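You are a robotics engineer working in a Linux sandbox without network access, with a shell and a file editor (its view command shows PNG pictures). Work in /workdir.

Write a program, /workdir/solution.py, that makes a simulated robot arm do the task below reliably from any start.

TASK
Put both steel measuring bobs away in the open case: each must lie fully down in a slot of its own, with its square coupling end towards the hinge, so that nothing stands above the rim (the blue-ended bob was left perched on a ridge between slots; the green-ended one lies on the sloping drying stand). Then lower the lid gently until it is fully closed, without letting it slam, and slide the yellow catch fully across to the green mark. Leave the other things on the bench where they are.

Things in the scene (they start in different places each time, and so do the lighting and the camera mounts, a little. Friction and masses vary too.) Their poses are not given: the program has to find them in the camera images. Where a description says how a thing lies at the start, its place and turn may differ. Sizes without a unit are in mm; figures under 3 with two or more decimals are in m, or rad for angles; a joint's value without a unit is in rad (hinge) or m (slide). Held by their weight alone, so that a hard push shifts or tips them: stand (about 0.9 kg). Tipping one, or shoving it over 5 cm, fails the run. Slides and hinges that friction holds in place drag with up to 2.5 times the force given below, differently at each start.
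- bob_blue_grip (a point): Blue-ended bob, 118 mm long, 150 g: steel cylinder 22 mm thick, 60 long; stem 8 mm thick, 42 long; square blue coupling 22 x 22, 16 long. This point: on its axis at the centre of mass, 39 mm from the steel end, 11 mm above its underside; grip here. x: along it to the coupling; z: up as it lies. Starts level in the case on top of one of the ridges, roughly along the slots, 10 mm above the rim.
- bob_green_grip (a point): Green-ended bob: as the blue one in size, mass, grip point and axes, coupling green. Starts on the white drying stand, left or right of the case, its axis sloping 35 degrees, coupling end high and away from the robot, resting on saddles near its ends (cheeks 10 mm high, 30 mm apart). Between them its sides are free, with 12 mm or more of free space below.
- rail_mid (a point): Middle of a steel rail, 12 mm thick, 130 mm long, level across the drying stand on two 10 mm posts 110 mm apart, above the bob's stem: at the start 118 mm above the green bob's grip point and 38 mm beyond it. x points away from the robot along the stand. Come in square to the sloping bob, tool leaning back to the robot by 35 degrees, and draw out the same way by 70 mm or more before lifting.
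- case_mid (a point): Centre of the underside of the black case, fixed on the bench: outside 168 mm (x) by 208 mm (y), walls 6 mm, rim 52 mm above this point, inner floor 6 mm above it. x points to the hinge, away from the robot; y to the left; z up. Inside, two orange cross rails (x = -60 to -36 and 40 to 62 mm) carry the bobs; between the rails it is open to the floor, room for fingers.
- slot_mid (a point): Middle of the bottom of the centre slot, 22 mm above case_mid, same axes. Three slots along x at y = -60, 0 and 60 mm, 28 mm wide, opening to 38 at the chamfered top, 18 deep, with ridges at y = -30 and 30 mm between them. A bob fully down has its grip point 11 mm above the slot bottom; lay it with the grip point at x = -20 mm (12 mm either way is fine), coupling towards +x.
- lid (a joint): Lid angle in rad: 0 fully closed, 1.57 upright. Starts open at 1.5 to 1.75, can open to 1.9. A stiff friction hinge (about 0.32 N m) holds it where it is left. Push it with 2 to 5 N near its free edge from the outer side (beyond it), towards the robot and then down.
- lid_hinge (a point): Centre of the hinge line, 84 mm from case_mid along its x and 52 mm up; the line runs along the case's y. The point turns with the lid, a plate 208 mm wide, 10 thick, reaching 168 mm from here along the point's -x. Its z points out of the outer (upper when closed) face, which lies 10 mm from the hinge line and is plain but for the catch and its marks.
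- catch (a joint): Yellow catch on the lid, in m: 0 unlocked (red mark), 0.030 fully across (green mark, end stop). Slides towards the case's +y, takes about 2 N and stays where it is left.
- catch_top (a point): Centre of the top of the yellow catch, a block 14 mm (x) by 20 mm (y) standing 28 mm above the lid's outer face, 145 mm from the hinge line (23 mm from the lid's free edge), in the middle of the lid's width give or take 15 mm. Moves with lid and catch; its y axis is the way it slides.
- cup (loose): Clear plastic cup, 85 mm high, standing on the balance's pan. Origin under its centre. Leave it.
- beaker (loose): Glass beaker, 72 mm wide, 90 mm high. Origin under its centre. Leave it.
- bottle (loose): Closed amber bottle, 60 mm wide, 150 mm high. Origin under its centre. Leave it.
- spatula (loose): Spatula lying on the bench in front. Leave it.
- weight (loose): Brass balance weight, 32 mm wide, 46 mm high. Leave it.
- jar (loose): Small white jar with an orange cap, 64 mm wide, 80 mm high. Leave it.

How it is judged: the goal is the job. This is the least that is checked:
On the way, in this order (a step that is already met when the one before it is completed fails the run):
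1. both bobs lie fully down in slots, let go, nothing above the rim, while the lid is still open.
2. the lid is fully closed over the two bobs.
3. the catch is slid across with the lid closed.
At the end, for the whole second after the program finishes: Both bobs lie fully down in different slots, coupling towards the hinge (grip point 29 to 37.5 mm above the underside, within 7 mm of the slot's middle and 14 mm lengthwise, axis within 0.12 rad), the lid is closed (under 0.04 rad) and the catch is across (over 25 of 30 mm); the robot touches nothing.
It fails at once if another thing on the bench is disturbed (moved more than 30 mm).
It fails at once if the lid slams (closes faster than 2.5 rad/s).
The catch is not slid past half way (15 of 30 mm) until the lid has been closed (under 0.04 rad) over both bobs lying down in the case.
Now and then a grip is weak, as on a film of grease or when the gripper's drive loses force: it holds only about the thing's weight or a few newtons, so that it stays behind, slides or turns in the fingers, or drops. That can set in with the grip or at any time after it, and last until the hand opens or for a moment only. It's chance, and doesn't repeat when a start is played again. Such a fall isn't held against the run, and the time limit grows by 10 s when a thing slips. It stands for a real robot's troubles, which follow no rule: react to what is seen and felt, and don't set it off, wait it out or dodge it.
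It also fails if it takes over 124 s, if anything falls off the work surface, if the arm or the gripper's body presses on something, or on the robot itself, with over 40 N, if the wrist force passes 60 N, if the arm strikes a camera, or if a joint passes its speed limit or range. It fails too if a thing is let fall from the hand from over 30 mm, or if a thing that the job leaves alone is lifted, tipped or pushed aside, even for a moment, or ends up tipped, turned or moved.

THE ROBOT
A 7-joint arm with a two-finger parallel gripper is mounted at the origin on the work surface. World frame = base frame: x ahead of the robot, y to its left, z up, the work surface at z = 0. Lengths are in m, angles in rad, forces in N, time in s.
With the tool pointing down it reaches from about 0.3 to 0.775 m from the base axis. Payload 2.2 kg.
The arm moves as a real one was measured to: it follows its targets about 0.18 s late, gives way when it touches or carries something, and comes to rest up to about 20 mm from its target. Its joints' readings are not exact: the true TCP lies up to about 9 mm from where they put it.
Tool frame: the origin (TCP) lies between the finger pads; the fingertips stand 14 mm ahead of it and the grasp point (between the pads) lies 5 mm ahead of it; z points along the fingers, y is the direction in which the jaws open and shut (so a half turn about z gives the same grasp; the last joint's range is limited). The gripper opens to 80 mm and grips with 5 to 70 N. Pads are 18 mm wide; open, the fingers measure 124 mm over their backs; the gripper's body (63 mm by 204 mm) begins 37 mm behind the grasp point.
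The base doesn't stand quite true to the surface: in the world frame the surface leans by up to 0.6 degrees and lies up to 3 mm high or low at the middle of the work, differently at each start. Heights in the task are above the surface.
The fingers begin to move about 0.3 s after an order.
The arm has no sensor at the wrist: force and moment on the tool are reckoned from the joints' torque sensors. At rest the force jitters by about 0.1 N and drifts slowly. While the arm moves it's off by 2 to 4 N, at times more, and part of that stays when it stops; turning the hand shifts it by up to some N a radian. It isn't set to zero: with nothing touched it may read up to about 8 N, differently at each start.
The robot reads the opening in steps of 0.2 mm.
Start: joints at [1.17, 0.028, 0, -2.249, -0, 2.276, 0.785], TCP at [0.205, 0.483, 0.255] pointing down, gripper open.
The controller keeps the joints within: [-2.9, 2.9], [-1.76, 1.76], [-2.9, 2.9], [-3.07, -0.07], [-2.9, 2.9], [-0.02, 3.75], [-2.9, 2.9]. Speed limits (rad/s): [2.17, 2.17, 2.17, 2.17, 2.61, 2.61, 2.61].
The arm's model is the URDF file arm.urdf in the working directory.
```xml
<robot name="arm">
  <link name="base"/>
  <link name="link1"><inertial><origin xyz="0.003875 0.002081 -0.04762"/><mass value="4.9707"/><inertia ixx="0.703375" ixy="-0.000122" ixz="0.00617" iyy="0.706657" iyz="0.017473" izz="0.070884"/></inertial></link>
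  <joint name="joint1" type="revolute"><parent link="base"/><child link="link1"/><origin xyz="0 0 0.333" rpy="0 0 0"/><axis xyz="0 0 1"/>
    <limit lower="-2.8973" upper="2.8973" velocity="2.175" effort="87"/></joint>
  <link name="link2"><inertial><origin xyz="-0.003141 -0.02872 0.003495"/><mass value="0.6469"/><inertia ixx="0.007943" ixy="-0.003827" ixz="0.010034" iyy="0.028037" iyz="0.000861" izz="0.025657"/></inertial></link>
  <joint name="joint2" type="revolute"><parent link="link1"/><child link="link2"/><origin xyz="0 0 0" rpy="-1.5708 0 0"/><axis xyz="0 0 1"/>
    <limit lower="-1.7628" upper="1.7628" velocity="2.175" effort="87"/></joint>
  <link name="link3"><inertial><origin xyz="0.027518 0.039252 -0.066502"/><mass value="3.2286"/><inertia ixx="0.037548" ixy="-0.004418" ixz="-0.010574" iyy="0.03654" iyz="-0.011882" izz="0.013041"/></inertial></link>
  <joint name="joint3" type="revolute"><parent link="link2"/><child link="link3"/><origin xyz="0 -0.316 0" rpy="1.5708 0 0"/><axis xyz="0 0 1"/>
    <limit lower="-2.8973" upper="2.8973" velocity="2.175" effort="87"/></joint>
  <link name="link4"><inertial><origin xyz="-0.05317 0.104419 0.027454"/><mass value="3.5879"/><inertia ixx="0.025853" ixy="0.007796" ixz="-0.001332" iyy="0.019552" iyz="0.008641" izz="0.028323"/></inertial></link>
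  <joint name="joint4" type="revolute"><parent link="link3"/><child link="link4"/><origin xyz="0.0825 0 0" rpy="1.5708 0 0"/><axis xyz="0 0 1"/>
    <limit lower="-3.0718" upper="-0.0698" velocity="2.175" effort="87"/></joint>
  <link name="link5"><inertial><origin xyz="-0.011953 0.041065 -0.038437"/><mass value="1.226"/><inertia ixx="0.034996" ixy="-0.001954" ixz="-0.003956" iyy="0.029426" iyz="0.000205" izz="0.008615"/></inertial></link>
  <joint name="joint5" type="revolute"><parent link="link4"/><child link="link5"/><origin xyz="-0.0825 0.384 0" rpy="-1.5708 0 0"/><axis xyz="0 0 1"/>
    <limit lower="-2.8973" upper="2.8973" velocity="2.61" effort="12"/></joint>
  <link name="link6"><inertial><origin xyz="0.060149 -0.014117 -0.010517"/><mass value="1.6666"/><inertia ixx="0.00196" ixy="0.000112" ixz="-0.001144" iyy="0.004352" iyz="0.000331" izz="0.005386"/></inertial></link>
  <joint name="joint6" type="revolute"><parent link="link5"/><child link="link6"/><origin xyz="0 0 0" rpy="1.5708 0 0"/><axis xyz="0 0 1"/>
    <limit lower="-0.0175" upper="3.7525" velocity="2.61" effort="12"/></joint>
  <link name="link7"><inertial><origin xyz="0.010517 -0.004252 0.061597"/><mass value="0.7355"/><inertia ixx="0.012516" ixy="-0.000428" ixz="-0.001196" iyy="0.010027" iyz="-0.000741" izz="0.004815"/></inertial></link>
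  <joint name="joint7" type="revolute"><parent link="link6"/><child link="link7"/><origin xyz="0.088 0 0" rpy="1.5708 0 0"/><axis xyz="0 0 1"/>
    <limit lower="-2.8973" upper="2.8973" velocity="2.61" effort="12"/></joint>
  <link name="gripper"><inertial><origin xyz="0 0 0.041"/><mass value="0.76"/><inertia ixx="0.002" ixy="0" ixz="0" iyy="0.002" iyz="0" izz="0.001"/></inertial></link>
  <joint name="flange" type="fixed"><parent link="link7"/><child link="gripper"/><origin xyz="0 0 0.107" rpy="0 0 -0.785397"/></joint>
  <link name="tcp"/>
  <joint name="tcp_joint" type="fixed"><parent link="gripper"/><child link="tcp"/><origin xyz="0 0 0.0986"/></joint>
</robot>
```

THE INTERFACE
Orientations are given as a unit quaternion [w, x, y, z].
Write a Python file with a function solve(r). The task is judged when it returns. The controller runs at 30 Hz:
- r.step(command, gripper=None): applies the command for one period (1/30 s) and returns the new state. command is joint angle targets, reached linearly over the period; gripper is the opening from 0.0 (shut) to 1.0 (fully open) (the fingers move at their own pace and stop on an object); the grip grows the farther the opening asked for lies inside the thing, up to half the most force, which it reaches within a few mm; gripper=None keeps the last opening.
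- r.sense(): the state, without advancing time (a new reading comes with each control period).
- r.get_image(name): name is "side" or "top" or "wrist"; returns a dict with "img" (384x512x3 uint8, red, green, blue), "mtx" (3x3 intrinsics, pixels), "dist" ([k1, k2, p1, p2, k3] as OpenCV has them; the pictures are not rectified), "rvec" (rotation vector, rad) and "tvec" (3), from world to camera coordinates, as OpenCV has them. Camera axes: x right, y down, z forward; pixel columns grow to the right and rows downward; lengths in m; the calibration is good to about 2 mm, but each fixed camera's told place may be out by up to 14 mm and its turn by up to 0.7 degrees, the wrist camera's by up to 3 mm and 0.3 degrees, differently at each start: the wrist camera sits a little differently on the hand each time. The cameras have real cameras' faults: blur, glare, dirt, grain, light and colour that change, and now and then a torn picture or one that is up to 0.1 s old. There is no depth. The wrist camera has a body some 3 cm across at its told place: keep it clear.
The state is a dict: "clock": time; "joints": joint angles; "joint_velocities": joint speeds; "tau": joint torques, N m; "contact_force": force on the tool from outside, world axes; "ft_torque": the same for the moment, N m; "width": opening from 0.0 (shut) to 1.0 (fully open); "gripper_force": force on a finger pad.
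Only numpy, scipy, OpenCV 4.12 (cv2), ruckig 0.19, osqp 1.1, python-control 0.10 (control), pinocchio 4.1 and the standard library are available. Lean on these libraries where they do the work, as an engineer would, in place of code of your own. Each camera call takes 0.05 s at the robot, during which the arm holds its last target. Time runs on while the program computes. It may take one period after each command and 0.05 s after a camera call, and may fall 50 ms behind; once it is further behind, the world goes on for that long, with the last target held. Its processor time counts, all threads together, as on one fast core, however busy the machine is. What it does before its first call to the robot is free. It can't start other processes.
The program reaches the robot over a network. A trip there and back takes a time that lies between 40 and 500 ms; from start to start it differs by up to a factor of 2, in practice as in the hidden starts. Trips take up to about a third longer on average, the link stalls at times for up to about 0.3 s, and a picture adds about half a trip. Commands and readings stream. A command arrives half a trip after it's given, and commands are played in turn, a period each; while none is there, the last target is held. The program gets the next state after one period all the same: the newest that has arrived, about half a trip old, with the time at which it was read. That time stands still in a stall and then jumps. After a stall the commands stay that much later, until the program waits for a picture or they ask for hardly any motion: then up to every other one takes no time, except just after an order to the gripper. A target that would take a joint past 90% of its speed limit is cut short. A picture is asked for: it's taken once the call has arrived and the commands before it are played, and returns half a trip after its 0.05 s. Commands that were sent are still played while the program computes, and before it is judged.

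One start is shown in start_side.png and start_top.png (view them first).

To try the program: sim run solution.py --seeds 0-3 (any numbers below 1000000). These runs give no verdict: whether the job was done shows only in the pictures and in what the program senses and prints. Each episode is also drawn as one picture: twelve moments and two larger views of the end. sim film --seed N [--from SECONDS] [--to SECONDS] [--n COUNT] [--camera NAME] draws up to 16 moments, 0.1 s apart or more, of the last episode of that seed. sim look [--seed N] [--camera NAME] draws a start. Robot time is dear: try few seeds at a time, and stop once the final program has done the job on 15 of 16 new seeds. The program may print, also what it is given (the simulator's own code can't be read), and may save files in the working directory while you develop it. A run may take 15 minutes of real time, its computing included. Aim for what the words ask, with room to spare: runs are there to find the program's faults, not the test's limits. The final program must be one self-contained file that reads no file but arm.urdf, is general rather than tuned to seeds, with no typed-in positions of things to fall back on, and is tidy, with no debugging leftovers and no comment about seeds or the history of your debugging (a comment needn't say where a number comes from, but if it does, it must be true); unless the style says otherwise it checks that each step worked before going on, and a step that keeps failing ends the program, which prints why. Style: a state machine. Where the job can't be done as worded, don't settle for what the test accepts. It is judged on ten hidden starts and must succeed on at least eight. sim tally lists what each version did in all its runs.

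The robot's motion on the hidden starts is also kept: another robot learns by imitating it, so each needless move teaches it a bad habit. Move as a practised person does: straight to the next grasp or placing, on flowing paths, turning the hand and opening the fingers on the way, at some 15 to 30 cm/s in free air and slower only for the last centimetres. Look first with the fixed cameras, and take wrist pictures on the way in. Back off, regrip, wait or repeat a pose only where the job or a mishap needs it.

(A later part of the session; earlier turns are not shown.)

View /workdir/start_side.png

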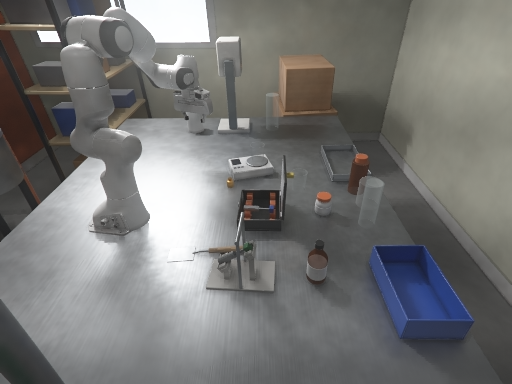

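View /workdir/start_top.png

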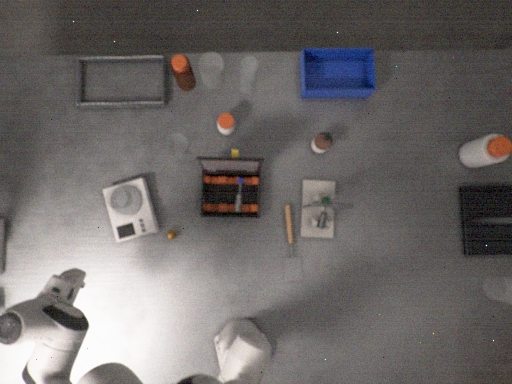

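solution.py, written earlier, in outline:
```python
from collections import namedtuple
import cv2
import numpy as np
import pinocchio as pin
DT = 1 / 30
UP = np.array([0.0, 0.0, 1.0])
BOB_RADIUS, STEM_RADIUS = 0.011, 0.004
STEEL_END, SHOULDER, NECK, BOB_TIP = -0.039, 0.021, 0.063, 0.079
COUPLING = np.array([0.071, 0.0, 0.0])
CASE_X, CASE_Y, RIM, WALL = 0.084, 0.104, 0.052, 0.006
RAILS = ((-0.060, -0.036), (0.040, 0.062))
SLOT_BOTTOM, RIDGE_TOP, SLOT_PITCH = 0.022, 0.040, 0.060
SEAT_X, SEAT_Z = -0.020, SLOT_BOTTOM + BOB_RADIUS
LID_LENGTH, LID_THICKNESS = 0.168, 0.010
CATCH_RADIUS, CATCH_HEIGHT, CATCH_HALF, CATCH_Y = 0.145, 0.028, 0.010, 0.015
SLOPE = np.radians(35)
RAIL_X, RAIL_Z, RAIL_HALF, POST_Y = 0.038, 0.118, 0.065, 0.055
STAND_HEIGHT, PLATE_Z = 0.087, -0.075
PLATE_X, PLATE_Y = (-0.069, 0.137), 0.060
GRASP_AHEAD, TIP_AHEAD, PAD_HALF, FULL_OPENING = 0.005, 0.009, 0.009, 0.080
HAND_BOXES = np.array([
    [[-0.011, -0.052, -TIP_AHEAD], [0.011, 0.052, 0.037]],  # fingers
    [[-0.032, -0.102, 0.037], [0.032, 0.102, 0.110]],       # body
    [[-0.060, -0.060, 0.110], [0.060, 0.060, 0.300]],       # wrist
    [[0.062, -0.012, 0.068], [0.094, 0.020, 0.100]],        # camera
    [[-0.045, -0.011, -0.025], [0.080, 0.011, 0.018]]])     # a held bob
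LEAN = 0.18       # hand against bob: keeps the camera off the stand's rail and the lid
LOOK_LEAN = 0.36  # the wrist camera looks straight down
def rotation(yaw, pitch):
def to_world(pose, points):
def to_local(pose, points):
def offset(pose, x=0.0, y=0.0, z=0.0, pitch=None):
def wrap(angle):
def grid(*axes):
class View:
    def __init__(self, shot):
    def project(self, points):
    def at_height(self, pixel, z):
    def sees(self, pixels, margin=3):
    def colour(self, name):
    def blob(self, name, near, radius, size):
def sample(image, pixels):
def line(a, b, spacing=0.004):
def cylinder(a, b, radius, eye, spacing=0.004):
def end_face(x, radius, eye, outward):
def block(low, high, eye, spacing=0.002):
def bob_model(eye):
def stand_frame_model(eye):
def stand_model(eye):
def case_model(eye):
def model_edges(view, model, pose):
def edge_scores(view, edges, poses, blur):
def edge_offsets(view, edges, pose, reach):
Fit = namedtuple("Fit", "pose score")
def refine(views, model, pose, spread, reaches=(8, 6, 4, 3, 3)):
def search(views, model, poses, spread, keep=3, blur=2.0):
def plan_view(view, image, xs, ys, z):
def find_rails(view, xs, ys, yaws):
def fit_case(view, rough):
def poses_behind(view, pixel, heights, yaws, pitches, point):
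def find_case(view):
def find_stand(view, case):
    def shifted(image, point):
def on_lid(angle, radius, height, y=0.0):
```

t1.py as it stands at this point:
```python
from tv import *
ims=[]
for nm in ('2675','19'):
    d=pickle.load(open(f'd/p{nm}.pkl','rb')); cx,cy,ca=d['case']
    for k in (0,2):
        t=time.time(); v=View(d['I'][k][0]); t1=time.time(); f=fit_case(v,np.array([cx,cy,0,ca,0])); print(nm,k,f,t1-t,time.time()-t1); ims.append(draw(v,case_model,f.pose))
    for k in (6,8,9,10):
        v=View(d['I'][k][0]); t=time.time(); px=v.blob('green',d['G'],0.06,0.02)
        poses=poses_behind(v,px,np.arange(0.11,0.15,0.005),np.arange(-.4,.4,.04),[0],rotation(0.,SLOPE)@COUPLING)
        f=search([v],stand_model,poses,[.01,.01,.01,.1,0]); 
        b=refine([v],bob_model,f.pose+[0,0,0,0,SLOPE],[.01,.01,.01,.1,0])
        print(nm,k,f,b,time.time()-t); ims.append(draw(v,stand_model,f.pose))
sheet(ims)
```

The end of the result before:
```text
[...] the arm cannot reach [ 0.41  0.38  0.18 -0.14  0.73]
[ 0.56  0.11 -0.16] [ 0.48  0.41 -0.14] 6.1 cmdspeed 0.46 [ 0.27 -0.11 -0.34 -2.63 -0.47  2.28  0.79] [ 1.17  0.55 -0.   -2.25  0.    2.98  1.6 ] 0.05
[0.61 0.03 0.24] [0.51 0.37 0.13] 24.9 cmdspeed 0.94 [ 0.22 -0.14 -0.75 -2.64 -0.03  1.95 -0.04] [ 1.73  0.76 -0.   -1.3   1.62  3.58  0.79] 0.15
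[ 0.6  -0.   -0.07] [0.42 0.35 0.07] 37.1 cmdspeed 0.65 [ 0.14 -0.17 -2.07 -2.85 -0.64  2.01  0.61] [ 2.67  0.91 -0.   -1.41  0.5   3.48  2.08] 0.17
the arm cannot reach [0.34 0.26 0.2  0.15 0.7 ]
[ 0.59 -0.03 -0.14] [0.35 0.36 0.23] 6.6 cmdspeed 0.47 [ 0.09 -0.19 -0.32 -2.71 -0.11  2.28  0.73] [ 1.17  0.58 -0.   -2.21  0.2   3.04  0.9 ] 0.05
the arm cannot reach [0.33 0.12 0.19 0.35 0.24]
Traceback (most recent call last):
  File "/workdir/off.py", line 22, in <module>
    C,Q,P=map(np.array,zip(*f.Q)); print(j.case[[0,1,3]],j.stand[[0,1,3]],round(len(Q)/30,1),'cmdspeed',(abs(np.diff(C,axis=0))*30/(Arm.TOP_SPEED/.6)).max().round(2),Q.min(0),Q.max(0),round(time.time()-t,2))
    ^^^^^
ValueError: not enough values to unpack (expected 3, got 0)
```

```bash
cd /workdir; cat > man.py <<'E'
from solution import *
np.set_printoptions(precision=2,suppress=True,linewidth=170)
class Fake:
    def sense(s): return dict(joints=np.array([1.17,0.028,0,-2.249,0,2.276,0.785]))
a=Arm(Fake()); rng=np.random.default_rng(0)
def ik(pose,q,fix):
    W=rotation(pose[3],pose[4])
    for _ in range(60):
        p,R,J=a.kinematics(q); e=np.r_[pose[:3]-p,pin.log3(W@R.T)]; J=J.copy(); J[:,fix]=0
        q=np.clip(q+np.clip(J.T@np.linalg.solve(J@J.T+1e-4*np.eye(6),e),-.3,.3),a.low,a.high)
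    return q,abs(e).max()<1e-3
for st in ([.58,.4,.07],[.35,.36,.23],[.35,.36,-.3],[.42,.22,0],[.58,.24,-.24]):
  for z in (0.12,0):
    pose=offset(np.array([st[0],st[1],.087,st[2],SLOPE]),z=z,pitch=SLOPE+LEAN); print(st,z)
    for q3 in (-.8,-.4,0,.4,.8):
        S=[]
        for k in range(12):
            q=np.array([.8,.3,q3,-2.4,rng.uniform(-2,2),rng.uniform(2.3,3.6),rng.uniform(-1,2.5)]); q,ok=ik(pose,q,2)
            if ok and not any(abs(q-s).max()<.05 for s in S): S.append(q)
        print('  ',*[f"{s} {np.linalg.svd(a.kinematics(s)[2])[1][-1]:.2f}" for s in sorted(S,key=lambda s:s[4])])
E
python3 man.py
```

```text
[0.58, 0.4, 0.07] 0.12
   [ 1.39  0.49 -0.8  -2.1  -1.27  3.    2.7 ] 0.10
   [ 1.03  0.39 -0.4  -2.08 -1.46  2.85  2.78] 0.12 [ 1.26  0.68 -0.4  -1.73  2.17  3.59 -0.6 ] 0.08
   [ 0.66  0.36  0.   -2.08 -1.56  2.73  2.79] 0.15
   [ 0.3   0.39  0.4  -2.08 -1.65  2.62  2.78] 0.17
   [-0.06  0.49  0.8  -2.09 -1.74  2.46  2.76] 0.19
[0.58, 0.4, 0.07] 0
   [ 1.25  0.9  -0.8  -1.82 -1.17  3.2   2.78] 0.08 [ 1.37  0.96 -0.8  -1.97 -0.09  3.29  1.82] 0.18 [ 1.5   1.11 -0.8  -1.8   1.32  3.15  0.61] 0.08
   [ 1.13  1.01 -0.4  -1.4   2.3   3.51 -0.69] 0.08
  
  
   [-0.07  0.9   0.8  -1.83 -2.02  2.35  2.75] 0.18
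[0.35, 0.36, 0.23] 0.12
   [ 2.16  0.32 -0.8  -2.65  1.45  3.64  0.47] 0.06
  
  
  
  
[0.35, 0.36, 0.23] 0
   [ 1.9   0.74 -0.8  -2.63  0.42  3.62  1.5 ] 0.14
   [ 1.25  0.33 -0.4  -2.41 -2.15  2.74 -2.75] 0.13
  
  
  
[0.35, 0.36, -0.3] 0.12
  
  
  
  
  
[0.35, 0.36, -0.3] 0
  
  
  
  
  
[0.42, 0.22, 0] 0.12
  
  
  
  
  
[0.42, 0.22, 0] 0
   [ 1.36  0.38 -0.8  -2.45 -2.42  2.84 -2.43] 0.10
   [ 0.93  0.28 -0.4  -2.49 -2.33  2.73 -2.64] 0.13
  
  
  
[0.58, 0.24, -0.24] 0.12
   [ 1.46  0.68 -0.8  -1.93  2.5   3.52 -0.67] 0.12
   [ 1.17  0.55 -0.4  -2.03  1.93  3.66 -0.19] 0.08
  
  
  
[0.58, 0.24, -0.24] 0
   [ 1.37  0.92 -0.8  -2.2   0.58  3.34  1.37] 0.17 [ 1.43  1.02 -0.8  -2.02  1.47  3.23  0.57] 0.04
   [ 1.06  0.85 -0.4  -1.91  1.62  3.53  0.17] 0.04
```

```bash
cd /workdir; cat > man2.py <<'E'
exec(open('man.py').read().split('for st in')[0])
import pickle
for nm in ('2675','19'):
    d=pickle.load(open(f'd/p{nm}.pkl','rb'))
    for k in (6,8,9,10): print(d['I'][k][2]['joints'])
def ik2(pose,q):
    W=rotation(pose[3],pose[4]); q0=np.array([0,0.3,0,-2.2,0,2.6,.785])
    for it in range(150):
        p,R,J=a.kinematics(q); e=np.r_[pose[:3]-p,pin.log3(W@R.T)]
        g=-0.05*(q-q0)*[.3,0,1,0,.5,0,.5]-0.6*np.maximum(q-a.high+.2,0)+0.6*np.maximum(a.low+.2-q,0); g*=it<140
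        q=np.clip(q+np.clip(g+J.T@np.linalg.solve(J@J.T+1e-4*np.eye(6),e-J@g),-.3,.3),a.low,a.high)
    return q,abs(e).max()<1e-3
for st in ([.58,.27,-.25],[.36,.33,.3],[.36,.33,-.3],[.42,.22,0],[.42,.22,-.3],[.39,.44,-.3],[.36,-.33,.3],[.42,-.22,0]):
  for z,l in ((0.12,-.1),(0.12,0),(0.12,LEAN),(0,LEAN),(0,0)):
    pose=offset(np.array([st[0],st[1],.087,st[2],SLOPE]),z=z,pitch=SLOPE+l); S=[]
    for k in range(14):
        q=np.array([rng.uniform(0,2)*np.sign(st[1]),.5,rng.uniform(-1.5,1.5),-2.4,rng.uniform(-2,2),rng.uniform(2.3,3.6),rng.uniform(-1,2.5)]); q,ok=ik2(pose,q)
        if ok and q[1]>0 and not any(abs(q-s).max()<.2 for s in S): S.append(q)
    print(st,z,l,*[f"{s} {np.linalg.svd(a.kinematics(s)[2])[1][-1]:.2f}" for s in sorted(S,key=lambda s:abs(s[4]))[:2]])
E
python3 man2.py
```

```text
[-0.34 -0.54  1.28 -2.67 -0.61  2.92  2.36]
[-0.88 -0.56  1.68 -2.55 -0.9   3.07  2.62]
[-0.93 -0.68  1.9  -2.33 -0.3   2.73  2.47]
[-0.97 -0.76  1.61 -2.74 -0.7   3.64  2.2 ]
[-0.12 -0.69 -1.   -2.92  0.47  2.87 -0.75]
[ 0.33 -0.32 -1.22 -2.72  1.4   2.84 -1.47]
[-0.36 -0.22 -0.32 -2.78  2.2   2.86 -1.75]
[-0.89  0.07 -0.19 -2.49  1.2   2.3  -1.54]
[0.58, 0.27, -0.25] 0.12 -0.1 [ 1.6   0.45 -1.04 -2.32 -0.07  2.88  1.77] 0.11 [ 1.43  0.35 -0.9  -2.31 -0.38  2.86  2.  ] 0.11
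[0.58, 0.27, -0.25] 0.12 0 [ 1.78  0.63 -1.16 -2.35  0.28  2.96  1.57] 0.14 [ 0.62  0.23 -0.09 -2.25 -1.13  2.7   2.57] 0.16
[0.58, 0.27, -0.25] 0.12 0.18 [ 1.88  0.84 -1.19 -2.37  0.54  3.09  1.48] 0.16
[0.58, 0.27, -0.25] 0 0.18 [ 1.45  0.98 -0.86 -2.14  0.6   3.25  1.43] 0.18 [ 0.92  0.86 -0.2  -1.75  1.75  3.67 -0.04] 0.07
[0.58, 0.27, -0.25] 0 0 [ 1.23  0.76 -0.76 -2.15 -0.1   3.13  1.86] 0.18 [ 1.3   0.81 -0.77 -2.14  0.34  3.12  1.5 ] 0.19
[0.36, 0.33, 0.3] 0.12 -0.1 [ 2.78  0.57 -1.6  -2.77  1.19  2.98  0.59] 0.08 [ 0.81  0.1   0.37 -2.51  1.98  3.6  -0.44] 0.06
[0.36, 0.33, 0.3] 0.12 0 [ 2.73  0.41 -1.51 -2.81  1.14  3.25  0.63] 0.05 [ 1.04  0.08  0.19 -2.65  1.59  3.63  0.03] 0.06
[0.36, 0.33, 0.3] 0.12 0.18
[0.36, 0.33, 0.3] 0 0.18 [ 2.49  1.49 -1.16 -2.49  2.32  2.6   0.15] 0.18 [ 1.08  0.29 -0.31 -2.45 -2.38  2.74 -2.66] 0.14
[0.36, 0.33, 0.3] 0 0 [ 1.27  0.45 -0.27 -2.63  0.67  3.62  0.86] 0.10 [ 2.18  0.92 -1.07 -2.41  2.13  2.88 -0.16] 0.13
[0.36, 0.33, -0.3] 0.12 -0.1 [ 2.67  0.89 -1.52 -2.59  0.74  2.57  1.64] 0.15
[0.36, 0.33, -0.3] 0.12 0 [ 2.69  0.96 -1.49 -2.6   0.72  2.6   1.7 ] 0.16
[0.36, 0.33, -0.3] 0.12 0.18 [ 2.72  1.1  -1.43 -2.62  0.67  2.65  1.83] 0.17
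[0.36, 0.33, -0.3] 0 0.18 [ 2.26  1.04 -1.07 -2.53  0.67  3.01  1.85] 0.17
[0.36, 0.33, -0.3] 0 0 [ 2.12  0.8  -1.05 -2.54  0.5   3.02  1.83] 0.15 [ 1.86  0.96 -1.08 -1.99 -2.66  3.61 -1.39] 0.18
[0.42, 0.22, 0] 0.12 -0.1 [ 2.59  0.6  -1.64 -2.81  1.14  2.96  0.7 ] 0.08 [ 0.66  0.08  0.28 -2.53  2.    3.62 -0.39] 0.07
[0.42, 0.22, 0] 0.12 0 [ 2.56  0.48 -1.56 -2.84  1.12  3.19  0.74] 0.06 [ 0.86  0.07  0.14 -2.67  1.64  3.66  0.04] 0.07
[0.42, 0.22, 0] 0.12 0.18 [ 2.59  1.16 -1.38 -2.77  1.91  2.79  0.38] 0.10 [-1.18  1.5   1.63 -2.92 -2.28  1.49  2.52] 0.15
[0.42, 0.22, 0] 0 0.18 [ 2.27  1.49 -1.14 -2.52  2.29  2.62  0.23] 0.17 [ 0.85  0.27 -0.32 -2.5  -2.33  2.71 -2.67] 0.14
[0.42, 0.22, 0] 0 0 [ 1.07  0.44 -0.3  -2.66  0.72  3.62  0.89] 0.09 [-0.99  1.11  1.34 -2.6  -2.19  2.    2.64] 0.18
[0.42, 0.22, -0.3] 0.12 -0.1 [ 2.54  0.82 -1.57 -2.74  0.93  2.74  1.25] 0.12 [ 2.01  0.66 -1.42 -2.25 -2.69  3.65 -1.69] 0.14
[0.42, 0.22, -0.3] 0.12 0 [ 2.55  0.84 -1.52 -2.76  0.89  2.84  1.34] 0.12 [ 2.09  0.74 -1.47 -2.29 -2.68  3.61 -1.65] 0.15
[0.42, 0.22, -0.3] 0.12 0.18 [-0.87  1.58  1.67 -2.78 -2.18  1.09  2.82] 0.17
[0.42, 0.22, -0.3] 0 0.18 [ 1.71  0.77 -0.74 -2.55  1.16  3.46  1.09] 0.06 [ 1.53  0.7  -0.57 -2.49  1.31  3.58  0.87] 0.06
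[0.42, 0.22, -0.3] 0 0 [ 1.72  0.66 -0.87 -2.62  0.77  3.29  1.32] 0.09 [ 1.08  0.53 -0.19 -2.38  1.6   3.62  0.35] 0.06
[0.39, 0.44, -0.3] 0.12 -0.1 [ 2.17  0.5  -1.13 -2.25 -0.11  2.57  2.29] 0.13 [ 1.17  0.23 -0.12 -2.21 -0.74  2.4   2.71] 0.21
[0.39, 0.44, -0.3] 0.12 0 [ 2.34  0.75 -1.27 -2.26  0.19  2.58  2.12] 0.16 [ 1.35  0.24 -0.28 -2.21 -0.83  2.38  2.8 ] 0.20
[0.39, 0.44, -0.3] 0.12 0.18 [ 2.45  1.03 -1.33 -2.26  0.37  2.57  2.06] 0.20 [ 2.2   0.54 -1.12 -2.25 -0.54  2.53  2.7 ] 0.14
[0.39, 0.44, -0.3] 0 0.18 [ 2.05  0.98 -1.04 -2.2   0.04  2.83  2.34] 0.19 [ 2.13  1.11 -1.08 -2.19  0.39  2.81  2.09] 0.20
[0.39, 0.44, -0.3] 0 0 [ 1.88  0.79 -0.92 -2.2  -0.02  2.82  2.27] 0.18 [ 1.96  0.87 -0.97 -2.19  0.22  2.81  2.09] 0.19
[0.36, -0.33, 0.3] 0.12 -0.1 [-2.67  0.89  1.52 -2.59 -0.75  2.56 -0.06] 0.15 [ 0.72  0.29 -1.71 -2.54  1.15  2.26 -1.37] 0.06
[0.36, -0.33, 0.3] 0.12 0 [-2.69  0.96  1.49 -2.6  -0.72  2.6  -0.13] 0.16 [ 0.66  0.26 -1.69 -2.54  1.22  2.22 -1.46] 0.06
[0.36, -0.33, 0.3] 0.12 0.18 [-2.72  1.1   1.43 -2.62 -0.67  2.65 -0.26] 0.17
[0.36, -0.33, 0.3] 0 0.18 [-2.26  1.04  1.07 -2.53 -0.67  3.01 -0.28] 0.17 [-0.79  0.31 -0.1  -2.43  1.54  2.39 -1.78] 0.20
[0.36, -0.33, 0.3] 0 0 [-2.13  0.81  1.05 -2.54 -0.56  3.01 -0.22] 0.15 [-0.81  0.29 -0.01 -2.43  1.37  2.59 -1.58] 0.17
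[0.42, -0.22, 0] 0.12 -0.1 [-2.59  0.6   1.64 -2.81 -1.14  2.96  0.87] 0.08 [-0.67  0.08 -0.27 -2.53 -2.    3.62  1.96] 0.07
[0.42, -0.22, 0] 0.12 0 [-2.56  0.48  1.56 -2.85 -1.1   3.2   0.81] 0.06 [-0.85  0.07 -0.16 -2.67 -1.64  3.66  1.53] 0.07
[0.42, -0.22, 0] 0.12 0.18 [-2.59  1.16  1.38 -2.77 -1.91  2.79  1.19] 0.10 [ 1.18  1.5  -1.63 -2.92  2.28  1.49 -0.95] 0.15
[0.42, -0.22, 0] 0 0.18 [-0.09  0.27 -0.41 -2.53  2.28  2.57 -1.86] 0.18 [-2.27  1.49  1.14 -2.52 -2.29  2.62  1.34] 0.17
[0.42, -0.22, 0] 0 0 [-1.07  0.44  0.3  -2.66 -0.72  3.62  0.68] 0.09 [ 0.27  0.33 -0.69 -2.5   2.06  2.69 -1.53] 0.15
```

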